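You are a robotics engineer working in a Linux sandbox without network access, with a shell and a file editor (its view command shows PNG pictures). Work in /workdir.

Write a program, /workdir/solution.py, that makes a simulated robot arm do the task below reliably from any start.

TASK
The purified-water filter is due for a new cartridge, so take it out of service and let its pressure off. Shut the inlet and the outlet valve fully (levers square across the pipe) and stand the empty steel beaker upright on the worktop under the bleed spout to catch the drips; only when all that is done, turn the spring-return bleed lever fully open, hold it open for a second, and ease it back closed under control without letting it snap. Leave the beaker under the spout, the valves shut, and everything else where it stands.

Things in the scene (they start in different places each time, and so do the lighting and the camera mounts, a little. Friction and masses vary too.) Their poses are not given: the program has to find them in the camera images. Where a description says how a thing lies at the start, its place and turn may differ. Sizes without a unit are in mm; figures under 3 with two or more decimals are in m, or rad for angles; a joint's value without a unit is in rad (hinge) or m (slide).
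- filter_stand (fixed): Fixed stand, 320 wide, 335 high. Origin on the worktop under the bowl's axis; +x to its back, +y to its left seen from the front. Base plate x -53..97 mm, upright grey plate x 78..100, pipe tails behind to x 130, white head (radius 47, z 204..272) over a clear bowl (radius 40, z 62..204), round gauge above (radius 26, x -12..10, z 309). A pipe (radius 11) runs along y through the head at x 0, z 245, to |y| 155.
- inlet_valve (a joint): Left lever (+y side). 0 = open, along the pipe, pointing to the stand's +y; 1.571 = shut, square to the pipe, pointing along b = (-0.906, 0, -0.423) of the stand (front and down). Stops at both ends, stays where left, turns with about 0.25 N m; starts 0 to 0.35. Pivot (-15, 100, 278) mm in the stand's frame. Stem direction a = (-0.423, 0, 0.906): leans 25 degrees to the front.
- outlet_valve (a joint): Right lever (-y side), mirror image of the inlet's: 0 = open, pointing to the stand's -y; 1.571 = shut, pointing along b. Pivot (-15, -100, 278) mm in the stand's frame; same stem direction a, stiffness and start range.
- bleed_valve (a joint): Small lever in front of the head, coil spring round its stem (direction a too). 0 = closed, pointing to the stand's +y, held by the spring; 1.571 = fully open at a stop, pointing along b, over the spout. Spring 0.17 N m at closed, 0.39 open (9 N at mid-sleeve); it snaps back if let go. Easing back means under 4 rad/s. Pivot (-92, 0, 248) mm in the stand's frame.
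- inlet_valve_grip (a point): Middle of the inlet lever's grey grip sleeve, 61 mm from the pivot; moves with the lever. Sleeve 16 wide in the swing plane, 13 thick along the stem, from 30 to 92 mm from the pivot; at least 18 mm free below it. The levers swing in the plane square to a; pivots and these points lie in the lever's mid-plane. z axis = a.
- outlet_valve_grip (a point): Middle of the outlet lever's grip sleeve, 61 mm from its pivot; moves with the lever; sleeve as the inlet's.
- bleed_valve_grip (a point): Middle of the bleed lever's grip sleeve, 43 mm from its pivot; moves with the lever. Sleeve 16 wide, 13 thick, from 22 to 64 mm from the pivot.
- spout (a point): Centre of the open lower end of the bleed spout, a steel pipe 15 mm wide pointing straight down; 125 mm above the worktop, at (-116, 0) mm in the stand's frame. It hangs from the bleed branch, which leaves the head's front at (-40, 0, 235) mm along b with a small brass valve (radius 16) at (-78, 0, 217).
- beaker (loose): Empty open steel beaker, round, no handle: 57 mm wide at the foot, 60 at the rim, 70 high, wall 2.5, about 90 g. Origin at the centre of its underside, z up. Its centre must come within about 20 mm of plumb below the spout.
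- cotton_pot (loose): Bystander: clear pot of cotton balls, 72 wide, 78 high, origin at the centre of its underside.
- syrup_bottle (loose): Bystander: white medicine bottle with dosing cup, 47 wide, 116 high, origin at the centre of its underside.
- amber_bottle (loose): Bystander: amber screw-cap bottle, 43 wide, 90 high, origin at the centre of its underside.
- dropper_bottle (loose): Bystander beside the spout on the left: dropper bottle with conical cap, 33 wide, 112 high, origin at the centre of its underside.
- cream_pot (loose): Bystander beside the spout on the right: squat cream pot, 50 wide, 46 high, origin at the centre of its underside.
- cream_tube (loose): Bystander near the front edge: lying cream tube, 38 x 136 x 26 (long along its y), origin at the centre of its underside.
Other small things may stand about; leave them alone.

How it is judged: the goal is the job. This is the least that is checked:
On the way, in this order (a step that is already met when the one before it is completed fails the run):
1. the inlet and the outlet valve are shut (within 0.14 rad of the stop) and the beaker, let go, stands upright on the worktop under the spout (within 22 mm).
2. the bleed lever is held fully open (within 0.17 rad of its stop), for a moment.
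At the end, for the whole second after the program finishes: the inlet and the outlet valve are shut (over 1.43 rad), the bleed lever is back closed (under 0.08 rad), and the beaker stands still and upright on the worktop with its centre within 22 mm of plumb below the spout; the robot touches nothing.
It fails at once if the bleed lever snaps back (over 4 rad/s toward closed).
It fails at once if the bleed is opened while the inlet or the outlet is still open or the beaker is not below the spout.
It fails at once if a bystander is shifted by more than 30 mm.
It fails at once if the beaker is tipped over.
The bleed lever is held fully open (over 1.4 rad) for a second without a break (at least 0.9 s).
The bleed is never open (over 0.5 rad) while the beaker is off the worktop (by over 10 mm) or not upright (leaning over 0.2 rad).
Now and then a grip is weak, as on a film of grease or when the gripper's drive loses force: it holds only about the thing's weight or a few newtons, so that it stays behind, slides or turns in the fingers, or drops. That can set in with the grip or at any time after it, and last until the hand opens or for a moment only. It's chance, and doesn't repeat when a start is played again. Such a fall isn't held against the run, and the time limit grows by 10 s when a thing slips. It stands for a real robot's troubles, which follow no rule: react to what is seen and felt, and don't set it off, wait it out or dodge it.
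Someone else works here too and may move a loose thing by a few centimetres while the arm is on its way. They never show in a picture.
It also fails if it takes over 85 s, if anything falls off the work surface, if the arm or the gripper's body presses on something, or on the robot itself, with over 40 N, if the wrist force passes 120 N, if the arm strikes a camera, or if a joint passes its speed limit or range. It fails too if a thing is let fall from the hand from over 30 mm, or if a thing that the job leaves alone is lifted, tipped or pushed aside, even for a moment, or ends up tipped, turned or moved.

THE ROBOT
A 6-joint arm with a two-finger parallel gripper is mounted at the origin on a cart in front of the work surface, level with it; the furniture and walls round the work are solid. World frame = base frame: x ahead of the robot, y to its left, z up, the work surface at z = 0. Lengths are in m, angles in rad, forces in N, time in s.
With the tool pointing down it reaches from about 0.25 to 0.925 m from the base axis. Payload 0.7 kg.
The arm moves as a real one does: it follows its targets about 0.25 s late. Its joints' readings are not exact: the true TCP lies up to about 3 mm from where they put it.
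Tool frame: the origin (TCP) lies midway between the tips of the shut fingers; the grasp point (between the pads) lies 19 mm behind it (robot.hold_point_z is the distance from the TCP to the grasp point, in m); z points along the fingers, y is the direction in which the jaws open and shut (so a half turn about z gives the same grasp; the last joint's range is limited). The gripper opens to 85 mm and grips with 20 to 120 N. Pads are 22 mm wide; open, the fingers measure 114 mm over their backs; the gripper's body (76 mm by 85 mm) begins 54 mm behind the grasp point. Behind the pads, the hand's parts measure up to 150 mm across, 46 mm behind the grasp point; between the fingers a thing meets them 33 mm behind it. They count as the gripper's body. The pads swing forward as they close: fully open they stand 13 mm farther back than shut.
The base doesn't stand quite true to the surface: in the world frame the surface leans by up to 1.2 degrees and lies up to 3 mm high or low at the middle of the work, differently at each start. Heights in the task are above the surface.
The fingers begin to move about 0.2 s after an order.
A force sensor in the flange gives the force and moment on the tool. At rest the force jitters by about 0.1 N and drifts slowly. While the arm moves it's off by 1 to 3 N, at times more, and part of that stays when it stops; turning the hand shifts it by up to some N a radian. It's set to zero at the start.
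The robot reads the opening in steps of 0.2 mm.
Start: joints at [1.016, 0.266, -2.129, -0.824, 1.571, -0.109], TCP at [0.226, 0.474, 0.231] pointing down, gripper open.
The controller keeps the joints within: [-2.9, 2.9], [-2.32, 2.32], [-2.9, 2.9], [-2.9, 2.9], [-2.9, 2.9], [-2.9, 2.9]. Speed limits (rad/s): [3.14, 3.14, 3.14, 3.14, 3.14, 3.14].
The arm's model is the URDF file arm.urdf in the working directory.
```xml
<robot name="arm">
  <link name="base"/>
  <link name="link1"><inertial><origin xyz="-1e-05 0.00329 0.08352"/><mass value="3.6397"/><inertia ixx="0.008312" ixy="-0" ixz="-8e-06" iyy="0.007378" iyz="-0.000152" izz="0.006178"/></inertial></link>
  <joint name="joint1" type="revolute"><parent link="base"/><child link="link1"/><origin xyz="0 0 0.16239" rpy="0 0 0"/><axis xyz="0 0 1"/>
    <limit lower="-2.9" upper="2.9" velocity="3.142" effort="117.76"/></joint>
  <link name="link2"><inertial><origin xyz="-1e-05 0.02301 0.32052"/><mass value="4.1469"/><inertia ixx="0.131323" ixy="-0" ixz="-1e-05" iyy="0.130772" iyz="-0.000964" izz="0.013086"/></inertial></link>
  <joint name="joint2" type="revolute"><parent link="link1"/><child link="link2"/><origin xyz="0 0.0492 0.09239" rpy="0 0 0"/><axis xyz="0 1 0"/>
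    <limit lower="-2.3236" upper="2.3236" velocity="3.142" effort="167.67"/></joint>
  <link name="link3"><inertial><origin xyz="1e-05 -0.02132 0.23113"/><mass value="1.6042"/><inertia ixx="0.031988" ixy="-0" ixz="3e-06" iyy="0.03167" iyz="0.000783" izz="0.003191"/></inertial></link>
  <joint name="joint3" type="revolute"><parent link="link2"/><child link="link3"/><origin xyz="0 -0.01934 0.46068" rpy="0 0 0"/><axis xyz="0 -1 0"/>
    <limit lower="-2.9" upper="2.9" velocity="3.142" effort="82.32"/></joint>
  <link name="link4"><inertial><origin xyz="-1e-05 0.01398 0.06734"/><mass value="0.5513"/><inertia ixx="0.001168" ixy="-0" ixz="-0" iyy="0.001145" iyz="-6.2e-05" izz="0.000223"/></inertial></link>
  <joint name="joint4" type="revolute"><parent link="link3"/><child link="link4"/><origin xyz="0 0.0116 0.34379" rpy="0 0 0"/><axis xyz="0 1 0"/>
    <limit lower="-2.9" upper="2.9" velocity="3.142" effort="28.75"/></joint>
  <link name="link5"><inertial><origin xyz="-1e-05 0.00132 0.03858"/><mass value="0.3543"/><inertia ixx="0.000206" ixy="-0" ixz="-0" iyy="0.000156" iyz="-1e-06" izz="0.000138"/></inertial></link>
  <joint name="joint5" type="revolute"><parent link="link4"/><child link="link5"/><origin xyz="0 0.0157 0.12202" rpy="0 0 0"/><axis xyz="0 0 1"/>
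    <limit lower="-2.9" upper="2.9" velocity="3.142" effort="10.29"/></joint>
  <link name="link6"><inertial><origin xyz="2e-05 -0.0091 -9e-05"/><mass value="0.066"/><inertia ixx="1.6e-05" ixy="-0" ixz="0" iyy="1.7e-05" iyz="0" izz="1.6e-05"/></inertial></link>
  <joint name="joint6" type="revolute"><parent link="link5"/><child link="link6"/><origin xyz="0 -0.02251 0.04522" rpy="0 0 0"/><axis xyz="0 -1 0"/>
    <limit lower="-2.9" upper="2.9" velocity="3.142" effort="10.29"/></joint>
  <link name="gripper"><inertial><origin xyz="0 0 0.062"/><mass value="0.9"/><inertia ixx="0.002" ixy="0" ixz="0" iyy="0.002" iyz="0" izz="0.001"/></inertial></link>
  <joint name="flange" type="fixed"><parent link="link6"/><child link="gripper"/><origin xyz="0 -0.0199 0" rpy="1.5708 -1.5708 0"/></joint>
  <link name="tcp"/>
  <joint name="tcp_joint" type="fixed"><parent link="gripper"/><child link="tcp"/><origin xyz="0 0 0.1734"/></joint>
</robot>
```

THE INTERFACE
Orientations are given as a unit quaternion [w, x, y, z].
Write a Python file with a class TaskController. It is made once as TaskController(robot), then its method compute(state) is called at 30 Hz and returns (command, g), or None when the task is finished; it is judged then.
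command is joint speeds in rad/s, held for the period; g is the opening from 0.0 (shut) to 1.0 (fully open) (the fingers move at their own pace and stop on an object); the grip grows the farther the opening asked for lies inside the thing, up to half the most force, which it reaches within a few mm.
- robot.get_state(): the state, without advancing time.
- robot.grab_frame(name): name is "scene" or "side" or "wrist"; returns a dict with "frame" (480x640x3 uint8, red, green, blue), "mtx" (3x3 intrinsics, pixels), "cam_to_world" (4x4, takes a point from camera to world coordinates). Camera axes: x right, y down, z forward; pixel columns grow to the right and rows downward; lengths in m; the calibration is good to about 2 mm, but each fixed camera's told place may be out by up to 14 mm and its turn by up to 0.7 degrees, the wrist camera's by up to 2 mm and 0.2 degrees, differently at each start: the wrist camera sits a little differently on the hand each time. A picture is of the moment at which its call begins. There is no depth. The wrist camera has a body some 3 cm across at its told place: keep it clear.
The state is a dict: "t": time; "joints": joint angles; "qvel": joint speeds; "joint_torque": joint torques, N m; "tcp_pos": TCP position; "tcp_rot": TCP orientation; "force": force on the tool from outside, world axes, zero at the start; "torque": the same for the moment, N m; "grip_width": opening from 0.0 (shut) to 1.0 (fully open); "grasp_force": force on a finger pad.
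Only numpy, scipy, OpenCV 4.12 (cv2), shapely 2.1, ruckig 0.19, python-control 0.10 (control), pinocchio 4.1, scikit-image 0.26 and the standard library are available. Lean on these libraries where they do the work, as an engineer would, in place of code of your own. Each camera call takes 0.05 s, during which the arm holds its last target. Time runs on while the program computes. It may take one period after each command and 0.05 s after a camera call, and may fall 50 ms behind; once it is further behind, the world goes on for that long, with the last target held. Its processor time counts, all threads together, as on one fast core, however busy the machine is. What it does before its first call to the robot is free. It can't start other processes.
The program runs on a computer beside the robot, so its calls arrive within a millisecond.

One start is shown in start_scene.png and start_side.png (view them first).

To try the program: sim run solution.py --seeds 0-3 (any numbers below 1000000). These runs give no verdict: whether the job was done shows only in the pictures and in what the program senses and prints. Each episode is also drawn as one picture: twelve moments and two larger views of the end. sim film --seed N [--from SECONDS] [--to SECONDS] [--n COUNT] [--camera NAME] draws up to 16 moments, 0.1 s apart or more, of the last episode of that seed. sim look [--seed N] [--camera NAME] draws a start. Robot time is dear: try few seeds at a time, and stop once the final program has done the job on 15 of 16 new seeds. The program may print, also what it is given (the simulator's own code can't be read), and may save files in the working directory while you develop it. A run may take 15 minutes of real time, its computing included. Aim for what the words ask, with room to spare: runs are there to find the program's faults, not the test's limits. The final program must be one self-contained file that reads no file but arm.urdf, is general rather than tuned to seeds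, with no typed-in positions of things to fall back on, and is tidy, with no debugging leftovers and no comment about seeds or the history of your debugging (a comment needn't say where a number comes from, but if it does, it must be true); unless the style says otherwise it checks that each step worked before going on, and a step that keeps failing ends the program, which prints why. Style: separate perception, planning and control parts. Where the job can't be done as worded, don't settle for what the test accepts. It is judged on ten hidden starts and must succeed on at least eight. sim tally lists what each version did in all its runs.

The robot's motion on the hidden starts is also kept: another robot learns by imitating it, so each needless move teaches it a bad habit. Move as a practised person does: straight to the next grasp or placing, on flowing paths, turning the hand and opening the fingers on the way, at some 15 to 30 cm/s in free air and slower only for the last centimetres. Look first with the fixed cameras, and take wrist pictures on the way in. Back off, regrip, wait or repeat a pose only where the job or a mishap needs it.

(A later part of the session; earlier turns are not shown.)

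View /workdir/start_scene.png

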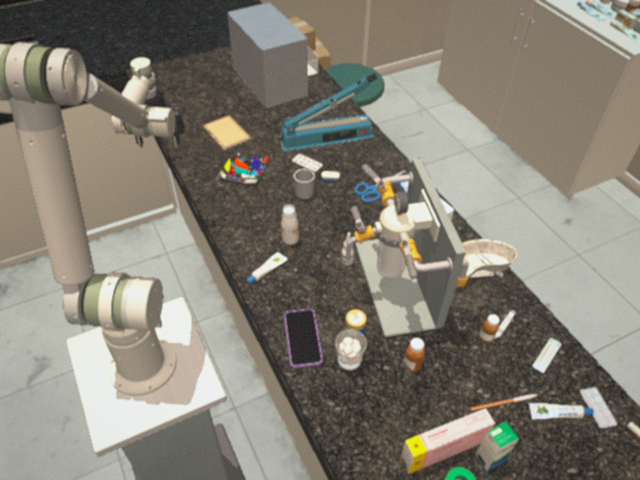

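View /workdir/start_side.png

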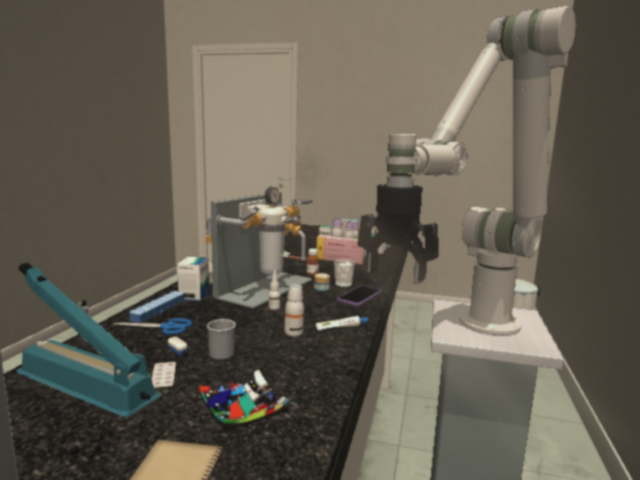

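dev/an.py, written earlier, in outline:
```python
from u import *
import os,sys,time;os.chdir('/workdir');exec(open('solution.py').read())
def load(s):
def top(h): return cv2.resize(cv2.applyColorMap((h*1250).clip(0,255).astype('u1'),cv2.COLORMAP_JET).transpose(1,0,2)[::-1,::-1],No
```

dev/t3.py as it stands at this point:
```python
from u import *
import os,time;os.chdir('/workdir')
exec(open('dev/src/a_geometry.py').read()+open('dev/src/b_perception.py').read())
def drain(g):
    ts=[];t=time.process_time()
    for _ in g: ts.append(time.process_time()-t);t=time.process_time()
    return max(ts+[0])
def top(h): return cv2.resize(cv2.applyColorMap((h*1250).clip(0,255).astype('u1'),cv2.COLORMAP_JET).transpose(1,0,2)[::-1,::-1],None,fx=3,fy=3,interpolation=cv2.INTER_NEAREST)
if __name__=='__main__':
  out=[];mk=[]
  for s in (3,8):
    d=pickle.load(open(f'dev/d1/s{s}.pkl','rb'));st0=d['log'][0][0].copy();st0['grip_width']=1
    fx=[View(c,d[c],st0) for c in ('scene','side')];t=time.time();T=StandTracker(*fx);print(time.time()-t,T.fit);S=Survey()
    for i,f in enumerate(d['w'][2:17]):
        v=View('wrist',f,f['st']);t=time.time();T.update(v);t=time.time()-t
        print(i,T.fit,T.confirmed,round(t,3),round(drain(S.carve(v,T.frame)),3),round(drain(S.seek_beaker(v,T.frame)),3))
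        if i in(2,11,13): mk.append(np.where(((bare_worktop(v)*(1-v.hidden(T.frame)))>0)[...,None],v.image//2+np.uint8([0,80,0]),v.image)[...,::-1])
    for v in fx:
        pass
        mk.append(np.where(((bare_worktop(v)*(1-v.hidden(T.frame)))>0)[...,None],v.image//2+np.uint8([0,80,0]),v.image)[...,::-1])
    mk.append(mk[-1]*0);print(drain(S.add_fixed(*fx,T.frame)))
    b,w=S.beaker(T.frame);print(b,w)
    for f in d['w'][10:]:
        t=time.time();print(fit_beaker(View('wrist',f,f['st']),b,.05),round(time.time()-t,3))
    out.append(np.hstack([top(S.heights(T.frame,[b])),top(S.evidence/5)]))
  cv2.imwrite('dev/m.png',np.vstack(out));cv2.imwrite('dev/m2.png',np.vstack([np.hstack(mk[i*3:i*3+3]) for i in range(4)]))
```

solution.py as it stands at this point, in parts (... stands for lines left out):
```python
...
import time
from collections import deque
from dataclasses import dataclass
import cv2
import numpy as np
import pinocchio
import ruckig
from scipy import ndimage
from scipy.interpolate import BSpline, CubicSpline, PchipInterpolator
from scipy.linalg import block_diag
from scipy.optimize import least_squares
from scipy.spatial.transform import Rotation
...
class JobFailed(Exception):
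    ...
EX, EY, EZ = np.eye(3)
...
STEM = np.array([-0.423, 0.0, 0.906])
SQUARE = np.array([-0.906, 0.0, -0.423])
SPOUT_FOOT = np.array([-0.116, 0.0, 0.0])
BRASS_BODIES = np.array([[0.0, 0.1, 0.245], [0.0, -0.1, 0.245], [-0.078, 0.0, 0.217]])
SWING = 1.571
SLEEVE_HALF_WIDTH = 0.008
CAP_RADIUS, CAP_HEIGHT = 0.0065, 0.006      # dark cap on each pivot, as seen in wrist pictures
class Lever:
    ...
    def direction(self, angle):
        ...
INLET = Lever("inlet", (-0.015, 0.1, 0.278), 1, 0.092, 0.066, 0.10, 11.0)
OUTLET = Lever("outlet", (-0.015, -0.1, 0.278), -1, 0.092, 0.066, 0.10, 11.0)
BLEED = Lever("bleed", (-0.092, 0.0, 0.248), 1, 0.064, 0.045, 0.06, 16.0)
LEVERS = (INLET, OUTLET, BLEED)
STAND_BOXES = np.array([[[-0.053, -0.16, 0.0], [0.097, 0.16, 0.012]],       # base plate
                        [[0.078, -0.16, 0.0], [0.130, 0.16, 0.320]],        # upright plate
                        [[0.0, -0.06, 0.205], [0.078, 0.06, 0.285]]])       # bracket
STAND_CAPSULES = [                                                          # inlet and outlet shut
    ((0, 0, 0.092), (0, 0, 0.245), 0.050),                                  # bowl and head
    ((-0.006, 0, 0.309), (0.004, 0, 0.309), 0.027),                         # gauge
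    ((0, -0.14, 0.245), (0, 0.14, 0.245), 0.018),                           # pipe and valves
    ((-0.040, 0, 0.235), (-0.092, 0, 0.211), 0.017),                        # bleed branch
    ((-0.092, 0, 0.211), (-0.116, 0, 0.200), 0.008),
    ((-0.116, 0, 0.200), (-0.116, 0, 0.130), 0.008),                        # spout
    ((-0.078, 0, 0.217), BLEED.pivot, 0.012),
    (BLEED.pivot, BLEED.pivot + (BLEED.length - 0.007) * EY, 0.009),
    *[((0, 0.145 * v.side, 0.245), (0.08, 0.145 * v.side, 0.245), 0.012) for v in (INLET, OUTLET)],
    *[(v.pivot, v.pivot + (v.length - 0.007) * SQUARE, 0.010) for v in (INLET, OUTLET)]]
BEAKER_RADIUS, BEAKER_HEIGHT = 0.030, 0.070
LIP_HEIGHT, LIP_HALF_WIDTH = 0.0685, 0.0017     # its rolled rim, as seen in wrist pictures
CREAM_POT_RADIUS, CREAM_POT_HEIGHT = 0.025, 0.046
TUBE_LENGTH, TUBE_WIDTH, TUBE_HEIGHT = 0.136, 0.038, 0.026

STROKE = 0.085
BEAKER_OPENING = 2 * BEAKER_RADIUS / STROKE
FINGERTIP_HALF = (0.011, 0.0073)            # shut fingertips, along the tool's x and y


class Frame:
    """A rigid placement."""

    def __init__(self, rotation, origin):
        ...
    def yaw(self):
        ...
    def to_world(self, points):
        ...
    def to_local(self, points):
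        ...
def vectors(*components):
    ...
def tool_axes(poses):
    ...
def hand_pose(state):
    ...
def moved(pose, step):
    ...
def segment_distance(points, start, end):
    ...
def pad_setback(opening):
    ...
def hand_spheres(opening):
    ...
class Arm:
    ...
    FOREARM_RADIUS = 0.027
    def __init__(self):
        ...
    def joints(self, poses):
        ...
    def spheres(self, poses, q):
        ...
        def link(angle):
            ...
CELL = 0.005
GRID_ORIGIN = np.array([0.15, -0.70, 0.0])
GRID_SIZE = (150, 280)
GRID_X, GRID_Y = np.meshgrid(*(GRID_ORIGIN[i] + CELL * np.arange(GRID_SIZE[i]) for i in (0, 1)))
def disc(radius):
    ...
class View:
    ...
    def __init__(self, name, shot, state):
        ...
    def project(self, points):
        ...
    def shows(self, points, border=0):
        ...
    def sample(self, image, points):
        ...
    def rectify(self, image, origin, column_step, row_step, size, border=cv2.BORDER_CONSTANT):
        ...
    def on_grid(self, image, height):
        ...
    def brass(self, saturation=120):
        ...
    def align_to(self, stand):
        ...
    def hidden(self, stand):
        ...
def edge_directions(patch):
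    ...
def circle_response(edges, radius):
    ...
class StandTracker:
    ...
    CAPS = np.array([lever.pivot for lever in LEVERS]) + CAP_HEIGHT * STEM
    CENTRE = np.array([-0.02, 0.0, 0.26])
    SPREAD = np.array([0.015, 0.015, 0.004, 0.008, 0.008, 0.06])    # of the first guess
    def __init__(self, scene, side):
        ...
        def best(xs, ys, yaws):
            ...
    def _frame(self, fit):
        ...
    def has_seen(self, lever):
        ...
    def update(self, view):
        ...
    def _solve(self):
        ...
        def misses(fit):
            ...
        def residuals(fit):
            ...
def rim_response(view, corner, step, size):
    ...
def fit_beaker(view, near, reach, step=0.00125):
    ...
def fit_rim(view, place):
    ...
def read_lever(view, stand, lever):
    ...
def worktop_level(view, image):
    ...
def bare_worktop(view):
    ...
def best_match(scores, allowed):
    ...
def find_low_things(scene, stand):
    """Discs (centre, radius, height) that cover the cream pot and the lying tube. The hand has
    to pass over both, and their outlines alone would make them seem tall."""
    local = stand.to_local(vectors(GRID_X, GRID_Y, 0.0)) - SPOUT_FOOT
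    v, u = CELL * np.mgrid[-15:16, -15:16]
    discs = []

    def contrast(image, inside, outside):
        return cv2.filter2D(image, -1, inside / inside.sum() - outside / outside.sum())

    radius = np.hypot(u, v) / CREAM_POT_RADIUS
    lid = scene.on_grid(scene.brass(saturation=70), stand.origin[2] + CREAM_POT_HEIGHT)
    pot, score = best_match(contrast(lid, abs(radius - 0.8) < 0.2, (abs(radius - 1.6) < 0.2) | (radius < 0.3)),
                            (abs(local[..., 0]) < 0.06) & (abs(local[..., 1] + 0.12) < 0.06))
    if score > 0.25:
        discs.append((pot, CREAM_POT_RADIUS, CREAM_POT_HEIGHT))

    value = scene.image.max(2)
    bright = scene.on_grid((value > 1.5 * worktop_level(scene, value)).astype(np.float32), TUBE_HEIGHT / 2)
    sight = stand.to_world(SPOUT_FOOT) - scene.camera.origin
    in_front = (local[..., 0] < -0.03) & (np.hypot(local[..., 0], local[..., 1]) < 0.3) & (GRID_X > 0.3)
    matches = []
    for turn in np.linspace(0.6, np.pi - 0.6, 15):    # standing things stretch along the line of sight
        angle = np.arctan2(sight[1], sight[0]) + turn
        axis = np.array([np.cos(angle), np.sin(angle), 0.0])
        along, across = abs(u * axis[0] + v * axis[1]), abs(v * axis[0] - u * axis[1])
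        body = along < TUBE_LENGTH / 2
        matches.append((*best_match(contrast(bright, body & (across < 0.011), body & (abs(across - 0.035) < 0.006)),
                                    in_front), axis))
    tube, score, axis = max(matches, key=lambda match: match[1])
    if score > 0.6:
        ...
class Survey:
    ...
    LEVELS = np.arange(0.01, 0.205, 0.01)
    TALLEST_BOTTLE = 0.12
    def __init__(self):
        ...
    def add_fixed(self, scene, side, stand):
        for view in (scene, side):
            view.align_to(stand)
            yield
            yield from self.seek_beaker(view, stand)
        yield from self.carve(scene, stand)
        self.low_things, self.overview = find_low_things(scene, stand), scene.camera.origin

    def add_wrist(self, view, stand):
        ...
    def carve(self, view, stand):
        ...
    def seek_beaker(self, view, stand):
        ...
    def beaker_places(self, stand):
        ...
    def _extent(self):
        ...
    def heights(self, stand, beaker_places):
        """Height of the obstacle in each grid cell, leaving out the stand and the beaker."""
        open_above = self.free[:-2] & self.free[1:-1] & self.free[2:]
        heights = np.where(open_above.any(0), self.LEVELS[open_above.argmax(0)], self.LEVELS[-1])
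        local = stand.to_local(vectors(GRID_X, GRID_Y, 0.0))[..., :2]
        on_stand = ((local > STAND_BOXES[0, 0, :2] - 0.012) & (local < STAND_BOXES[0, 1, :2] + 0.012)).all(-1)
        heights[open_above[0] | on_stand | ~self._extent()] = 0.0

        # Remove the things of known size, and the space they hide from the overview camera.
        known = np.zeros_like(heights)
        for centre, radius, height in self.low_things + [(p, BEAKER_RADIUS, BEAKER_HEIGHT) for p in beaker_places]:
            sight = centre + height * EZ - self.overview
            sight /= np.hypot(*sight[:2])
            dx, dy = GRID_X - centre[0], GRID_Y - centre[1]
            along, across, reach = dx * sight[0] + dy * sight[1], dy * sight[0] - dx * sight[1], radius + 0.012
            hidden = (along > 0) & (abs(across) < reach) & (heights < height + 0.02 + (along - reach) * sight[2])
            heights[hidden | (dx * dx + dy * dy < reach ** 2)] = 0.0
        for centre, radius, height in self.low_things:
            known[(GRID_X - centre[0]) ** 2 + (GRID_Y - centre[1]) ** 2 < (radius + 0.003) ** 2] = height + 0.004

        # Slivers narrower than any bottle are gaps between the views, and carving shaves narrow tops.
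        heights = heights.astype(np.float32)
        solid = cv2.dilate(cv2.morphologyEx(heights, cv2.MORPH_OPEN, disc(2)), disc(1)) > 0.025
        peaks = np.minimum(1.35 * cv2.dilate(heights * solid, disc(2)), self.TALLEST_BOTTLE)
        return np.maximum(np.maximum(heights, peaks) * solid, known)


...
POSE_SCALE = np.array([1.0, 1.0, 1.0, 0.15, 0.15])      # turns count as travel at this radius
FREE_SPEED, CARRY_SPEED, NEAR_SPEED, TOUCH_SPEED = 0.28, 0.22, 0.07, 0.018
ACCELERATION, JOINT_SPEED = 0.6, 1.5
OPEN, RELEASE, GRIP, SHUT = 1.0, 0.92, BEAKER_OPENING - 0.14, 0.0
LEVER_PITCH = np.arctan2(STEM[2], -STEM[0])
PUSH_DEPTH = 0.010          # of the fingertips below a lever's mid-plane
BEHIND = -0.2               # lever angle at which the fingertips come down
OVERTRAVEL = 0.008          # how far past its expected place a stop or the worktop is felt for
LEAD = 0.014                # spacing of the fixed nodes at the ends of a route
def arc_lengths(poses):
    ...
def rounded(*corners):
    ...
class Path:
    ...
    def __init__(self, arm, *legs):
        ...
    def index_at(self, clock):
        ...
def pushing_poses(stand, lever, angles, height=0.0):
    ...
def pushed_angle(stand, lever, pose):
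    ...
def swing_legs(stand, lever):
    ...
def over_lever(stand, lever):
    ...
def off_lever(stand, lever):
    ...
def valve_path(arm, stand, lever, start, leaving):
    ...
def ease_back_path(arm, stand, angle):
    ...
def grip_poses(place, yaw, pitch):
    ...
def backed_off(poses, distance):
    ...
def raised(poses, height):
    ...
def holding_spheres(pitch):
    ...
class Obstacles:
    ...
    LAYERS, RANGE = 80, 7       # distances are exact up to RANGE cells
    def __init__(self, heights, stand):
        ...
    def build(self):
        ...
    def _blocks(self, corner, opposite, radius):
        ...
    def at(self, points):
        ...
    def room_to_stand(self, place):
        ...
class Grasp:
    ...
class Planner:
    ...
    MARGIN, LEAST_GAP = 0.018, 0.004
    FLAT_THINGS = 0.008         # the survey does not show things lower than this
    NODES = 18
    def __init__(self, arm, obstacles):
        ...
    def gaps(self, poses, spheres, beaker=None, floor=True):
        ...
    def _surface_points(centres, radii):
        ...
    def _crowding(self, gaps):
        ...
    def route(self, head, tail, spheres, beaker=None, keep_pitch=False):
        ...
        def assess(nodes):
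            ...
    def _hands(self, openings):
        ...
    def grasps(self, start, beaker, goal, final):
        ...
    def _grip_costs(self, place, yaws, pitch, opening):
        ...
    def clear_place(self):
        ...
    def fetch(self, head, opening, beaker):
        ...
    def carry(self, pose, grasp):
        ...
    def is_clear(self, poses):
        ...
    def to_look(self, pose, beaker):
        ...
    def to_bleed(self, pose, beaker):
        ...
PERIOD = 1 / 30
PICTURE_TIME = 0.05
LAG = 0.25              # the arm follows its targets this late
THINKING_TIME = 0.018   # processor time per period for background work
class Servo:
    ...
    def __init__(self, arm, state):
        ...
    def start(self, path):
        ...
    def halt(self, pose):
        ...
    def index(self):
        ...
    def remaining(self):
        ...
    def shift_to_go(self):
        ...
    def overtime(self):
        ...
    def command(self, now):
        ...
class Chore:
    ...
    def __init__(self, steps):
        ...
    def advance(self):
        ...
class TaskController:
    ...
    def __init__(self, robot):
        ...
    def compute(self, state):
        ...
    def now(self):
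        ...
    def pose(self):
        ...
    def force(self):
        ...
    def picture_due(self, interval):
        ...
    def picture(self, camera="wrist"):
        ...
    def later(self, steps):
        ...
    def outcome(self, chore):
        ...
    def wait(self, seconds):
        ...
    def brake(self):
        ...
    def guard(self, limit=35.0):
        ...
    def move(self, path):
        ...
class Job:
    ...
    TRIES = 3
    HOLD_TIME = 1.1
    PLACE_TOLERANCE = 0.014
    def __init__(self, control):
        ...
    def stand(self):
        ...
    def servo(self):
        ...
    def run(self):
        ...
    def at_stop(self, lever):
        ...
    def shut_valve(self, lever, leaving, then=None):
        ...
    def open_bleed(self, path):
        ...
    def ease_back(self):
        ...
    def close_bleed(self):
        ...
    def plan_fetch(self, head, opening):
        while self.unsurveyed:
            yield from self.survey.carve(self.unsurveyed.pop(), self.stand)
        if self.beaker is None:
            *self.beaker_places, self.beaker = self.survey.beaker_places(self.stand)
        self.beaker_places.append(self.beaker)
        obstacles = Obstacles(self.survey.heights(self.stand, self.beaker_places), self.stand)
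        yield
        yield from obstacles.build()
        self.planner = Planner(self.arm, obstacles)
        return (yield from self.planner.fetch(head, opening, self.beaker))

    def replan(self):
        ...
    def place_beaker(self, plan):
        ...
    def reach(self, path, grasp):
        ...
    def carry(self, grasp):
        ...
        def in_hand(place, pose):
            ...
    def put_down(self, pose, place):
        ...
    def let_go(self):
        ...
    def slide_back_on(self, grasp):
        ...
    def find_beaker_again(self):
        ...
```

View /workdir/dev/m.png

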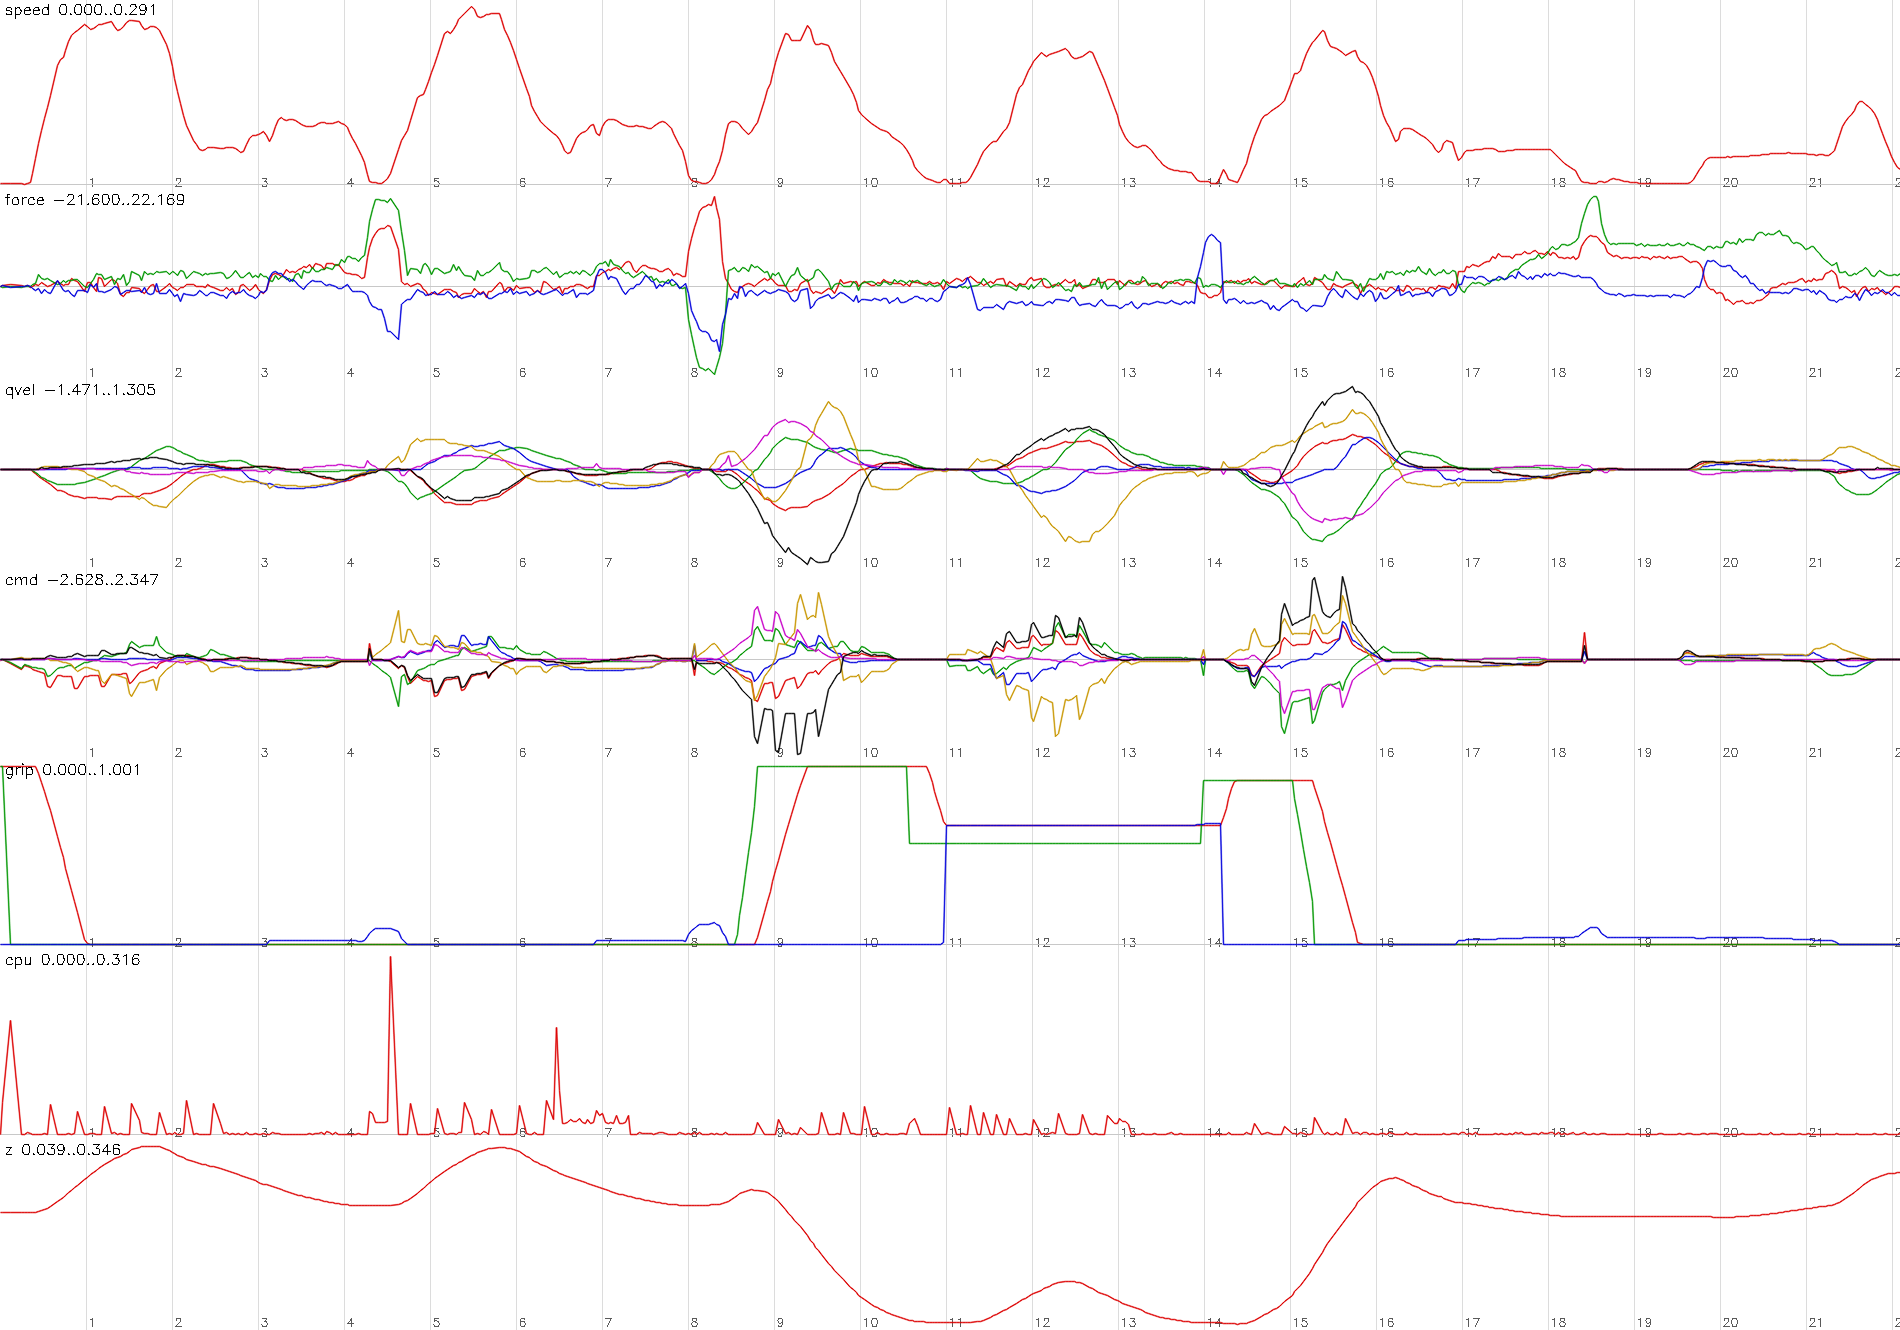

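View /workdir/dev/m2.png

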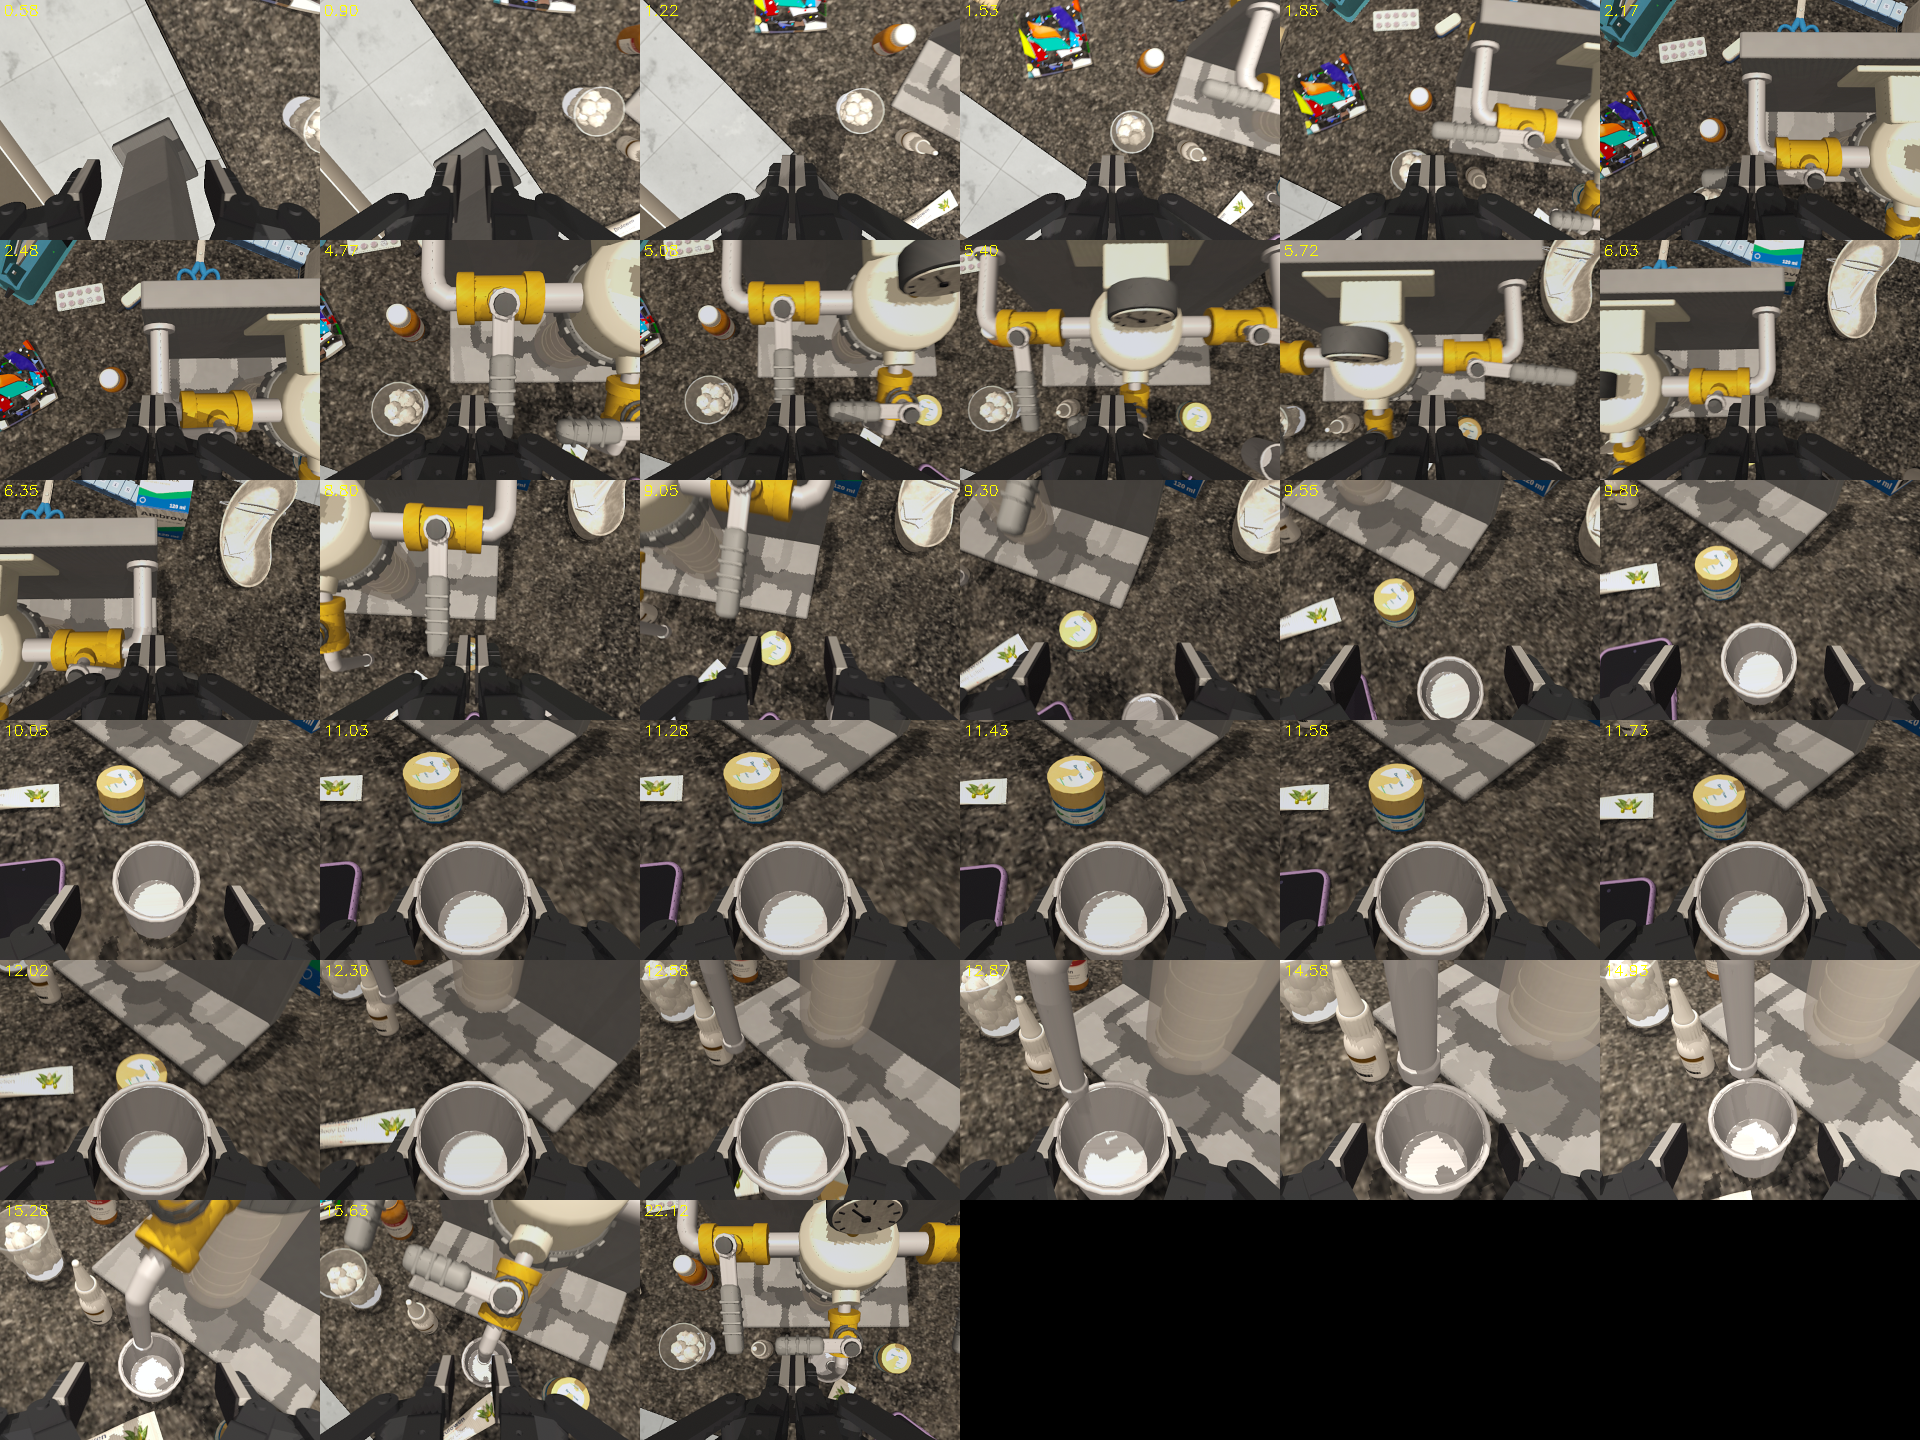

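```bash
cd /workdir/dev; python3 - <<'E'
def sub(p,*prs):
    p='/workdir/dev/src/'+p;s=open(p).read()
    for a,b in prs:
        assert a in s,a
        s=s.replace(a,b)
    open(p,'w').write(s)
sub('a_geometry.py',("FINGERTIP_HALF = (0.011, 0.0073) ","FINGERTIP_HALF = (0.011, 0.0130) "))
sub('b_perception.py',
('''    def contrast(image, inside, outside):
        return cv2.filter2D(image, -1, inside / inside.sum() - outside / outside.sum())
''','''    def contrast(image, inside, outside):
        kernel = (inside / inside.sum() - outside / outside.sum()).astype(np.float32)
        return cv2.matchTemplate(np.pad(image, len(kernel) // 2), kernel, cv2.TM_CCORR)
'''),
("                                    in_front), axis))\n","                                    in_front), axis))\n        yield\n"),
("        self.low_things, self.overview = find_low_things(scene, stand), scene.camera.origin","        self.low_things = yield from find_low_things(scene, stand)\n        self.overview = scene.camera.origin"),
("heights[hidden | (dx * dx + dy * dy < reach ** 2)] = 0.0\n","heights[hidden | (dx * dx + dy * dy < reach ** 2)] = 0.0\n            yield\n"),
("        heights[open_above[0] | on_stand | ~self._extent()] = 0.0\n","        yield\n        heights[open_above[0] | on_stand | ~self._extent()] = 0.0\n"),
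)
sub('e_job.py',("Obstacles(self.survey.heights(self.stand, self.beaker_places), self.stand)","Obstacles((yield from self.survey.heights(self.stand, self.beaker_places)), self.stand)"))
E
cat src/[a-e]_*.py > ../solution.py; cat > t8.py <<'E'
from an import *
import cProfile,pstats
d=load(8);S=d['S'];V=[View(n,f,st) for n,f,st,ph in d['fr']]
print([(round(l['st']['t'],2),round(l['rate'],2)) for l in d['log'] if l['rate']<1])
def run(g,name):
    ts=[];t=time.process_time()
    while True:
        try: next(g)
        except StopIteration as e: ts.append(time.process_time()-t);print(name,(np.array(ts)*1000).astype(int));return e.value
        ts.append(time.process_time()-t);t=time.process_time()
sv=Survey();run(sv.add_fixed(V[0],V[1],S),'fixed');run(sv.add_wrist(V[5],S),'w');H=run(sv.heights(S,sv.beaker_places(S)),'h')
t=time.process_time();O=Obstacles(H,S);print(time.process_time()-t);run(O.build(),'b')
for i in (28,29):
  v=V[i];p=v.pose[:3]+np.array([-41.3,-1,18.2])/1000@tool_axes(v.pose);half=12+28
  print(fit_rim(v,p),rim_response(v,p+(-half*.00125,-half*.00125,LIP_HEIGHT),.00125,(81,81))[28:-28,28:-28].max())
print(read_lever(V[-1],S,BLEED),read_lever(V[-1],S,INLET),read_lever(V[10],S,INLET),read_lever(V[15],S,OUTLET))
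cv2.imwrite('dev/m.png',np.hstack([V[29].image[...,::-1],cv2.resize(top(d['H']),(896,480))]))
E
python3 t8.py
```

View /workdir/dev/m.png

```text
[(1.85, np.float64(0.76)), (1.93, np.float64(0.67)), (1.97, np.float64(0.57)), (2.0, np.float64(0.48)), (2.03, np.float64(0.38)), (2.07, np.float64(0.29)), (2.1, np.float64(0.19)), (2.13, np.float64(0.1)), (2.17, np.float64(0.33)), (2.25, np.float64(0.43)), (2.28, np.float64(0.52)), (2.32, np.float64(0.62)), (2.35, np.float64(0.71)), (2.38, np.float64(0.81)), (2.42, np.float64(0.9))]
fixed [10 28 26 30 30 18 52 44 42 12 19 17 35  1  1  1  1  1  1  1  1  1  1  1  2  1  2  0]
w [20 18 34]
h [10  6  1  1  1  1  1  1  1  1  1  1  5]
0.055494330999999786
b [72  2  1  2  2  2  2  1  2  3  3  1  1  1  1  1  1  1  1  1  1  1  1  1  1  1  1  1  1  1  0  0  0  1  1  1  1  1  1  1  1 11  2  9  8  6  6  6  7  7  7  6  3
  3  2  2  2  2  2  2  1  1  2  2  1  2  2  1  0 10  7  7  4  3  3  1  2  1  1  2  2  1  1  2  1  1  0  2  2  1  2  2  1  2  2  1  2  1  2  0  2  2  1  0  0]
[0.4837 0.0371 0.0647] 0.58600664
[0.4838 0.0888 0.0433] 0.49191588
-0.020818181818181847 1.532090909090909 1.532090909090909 1.571909090909091
```

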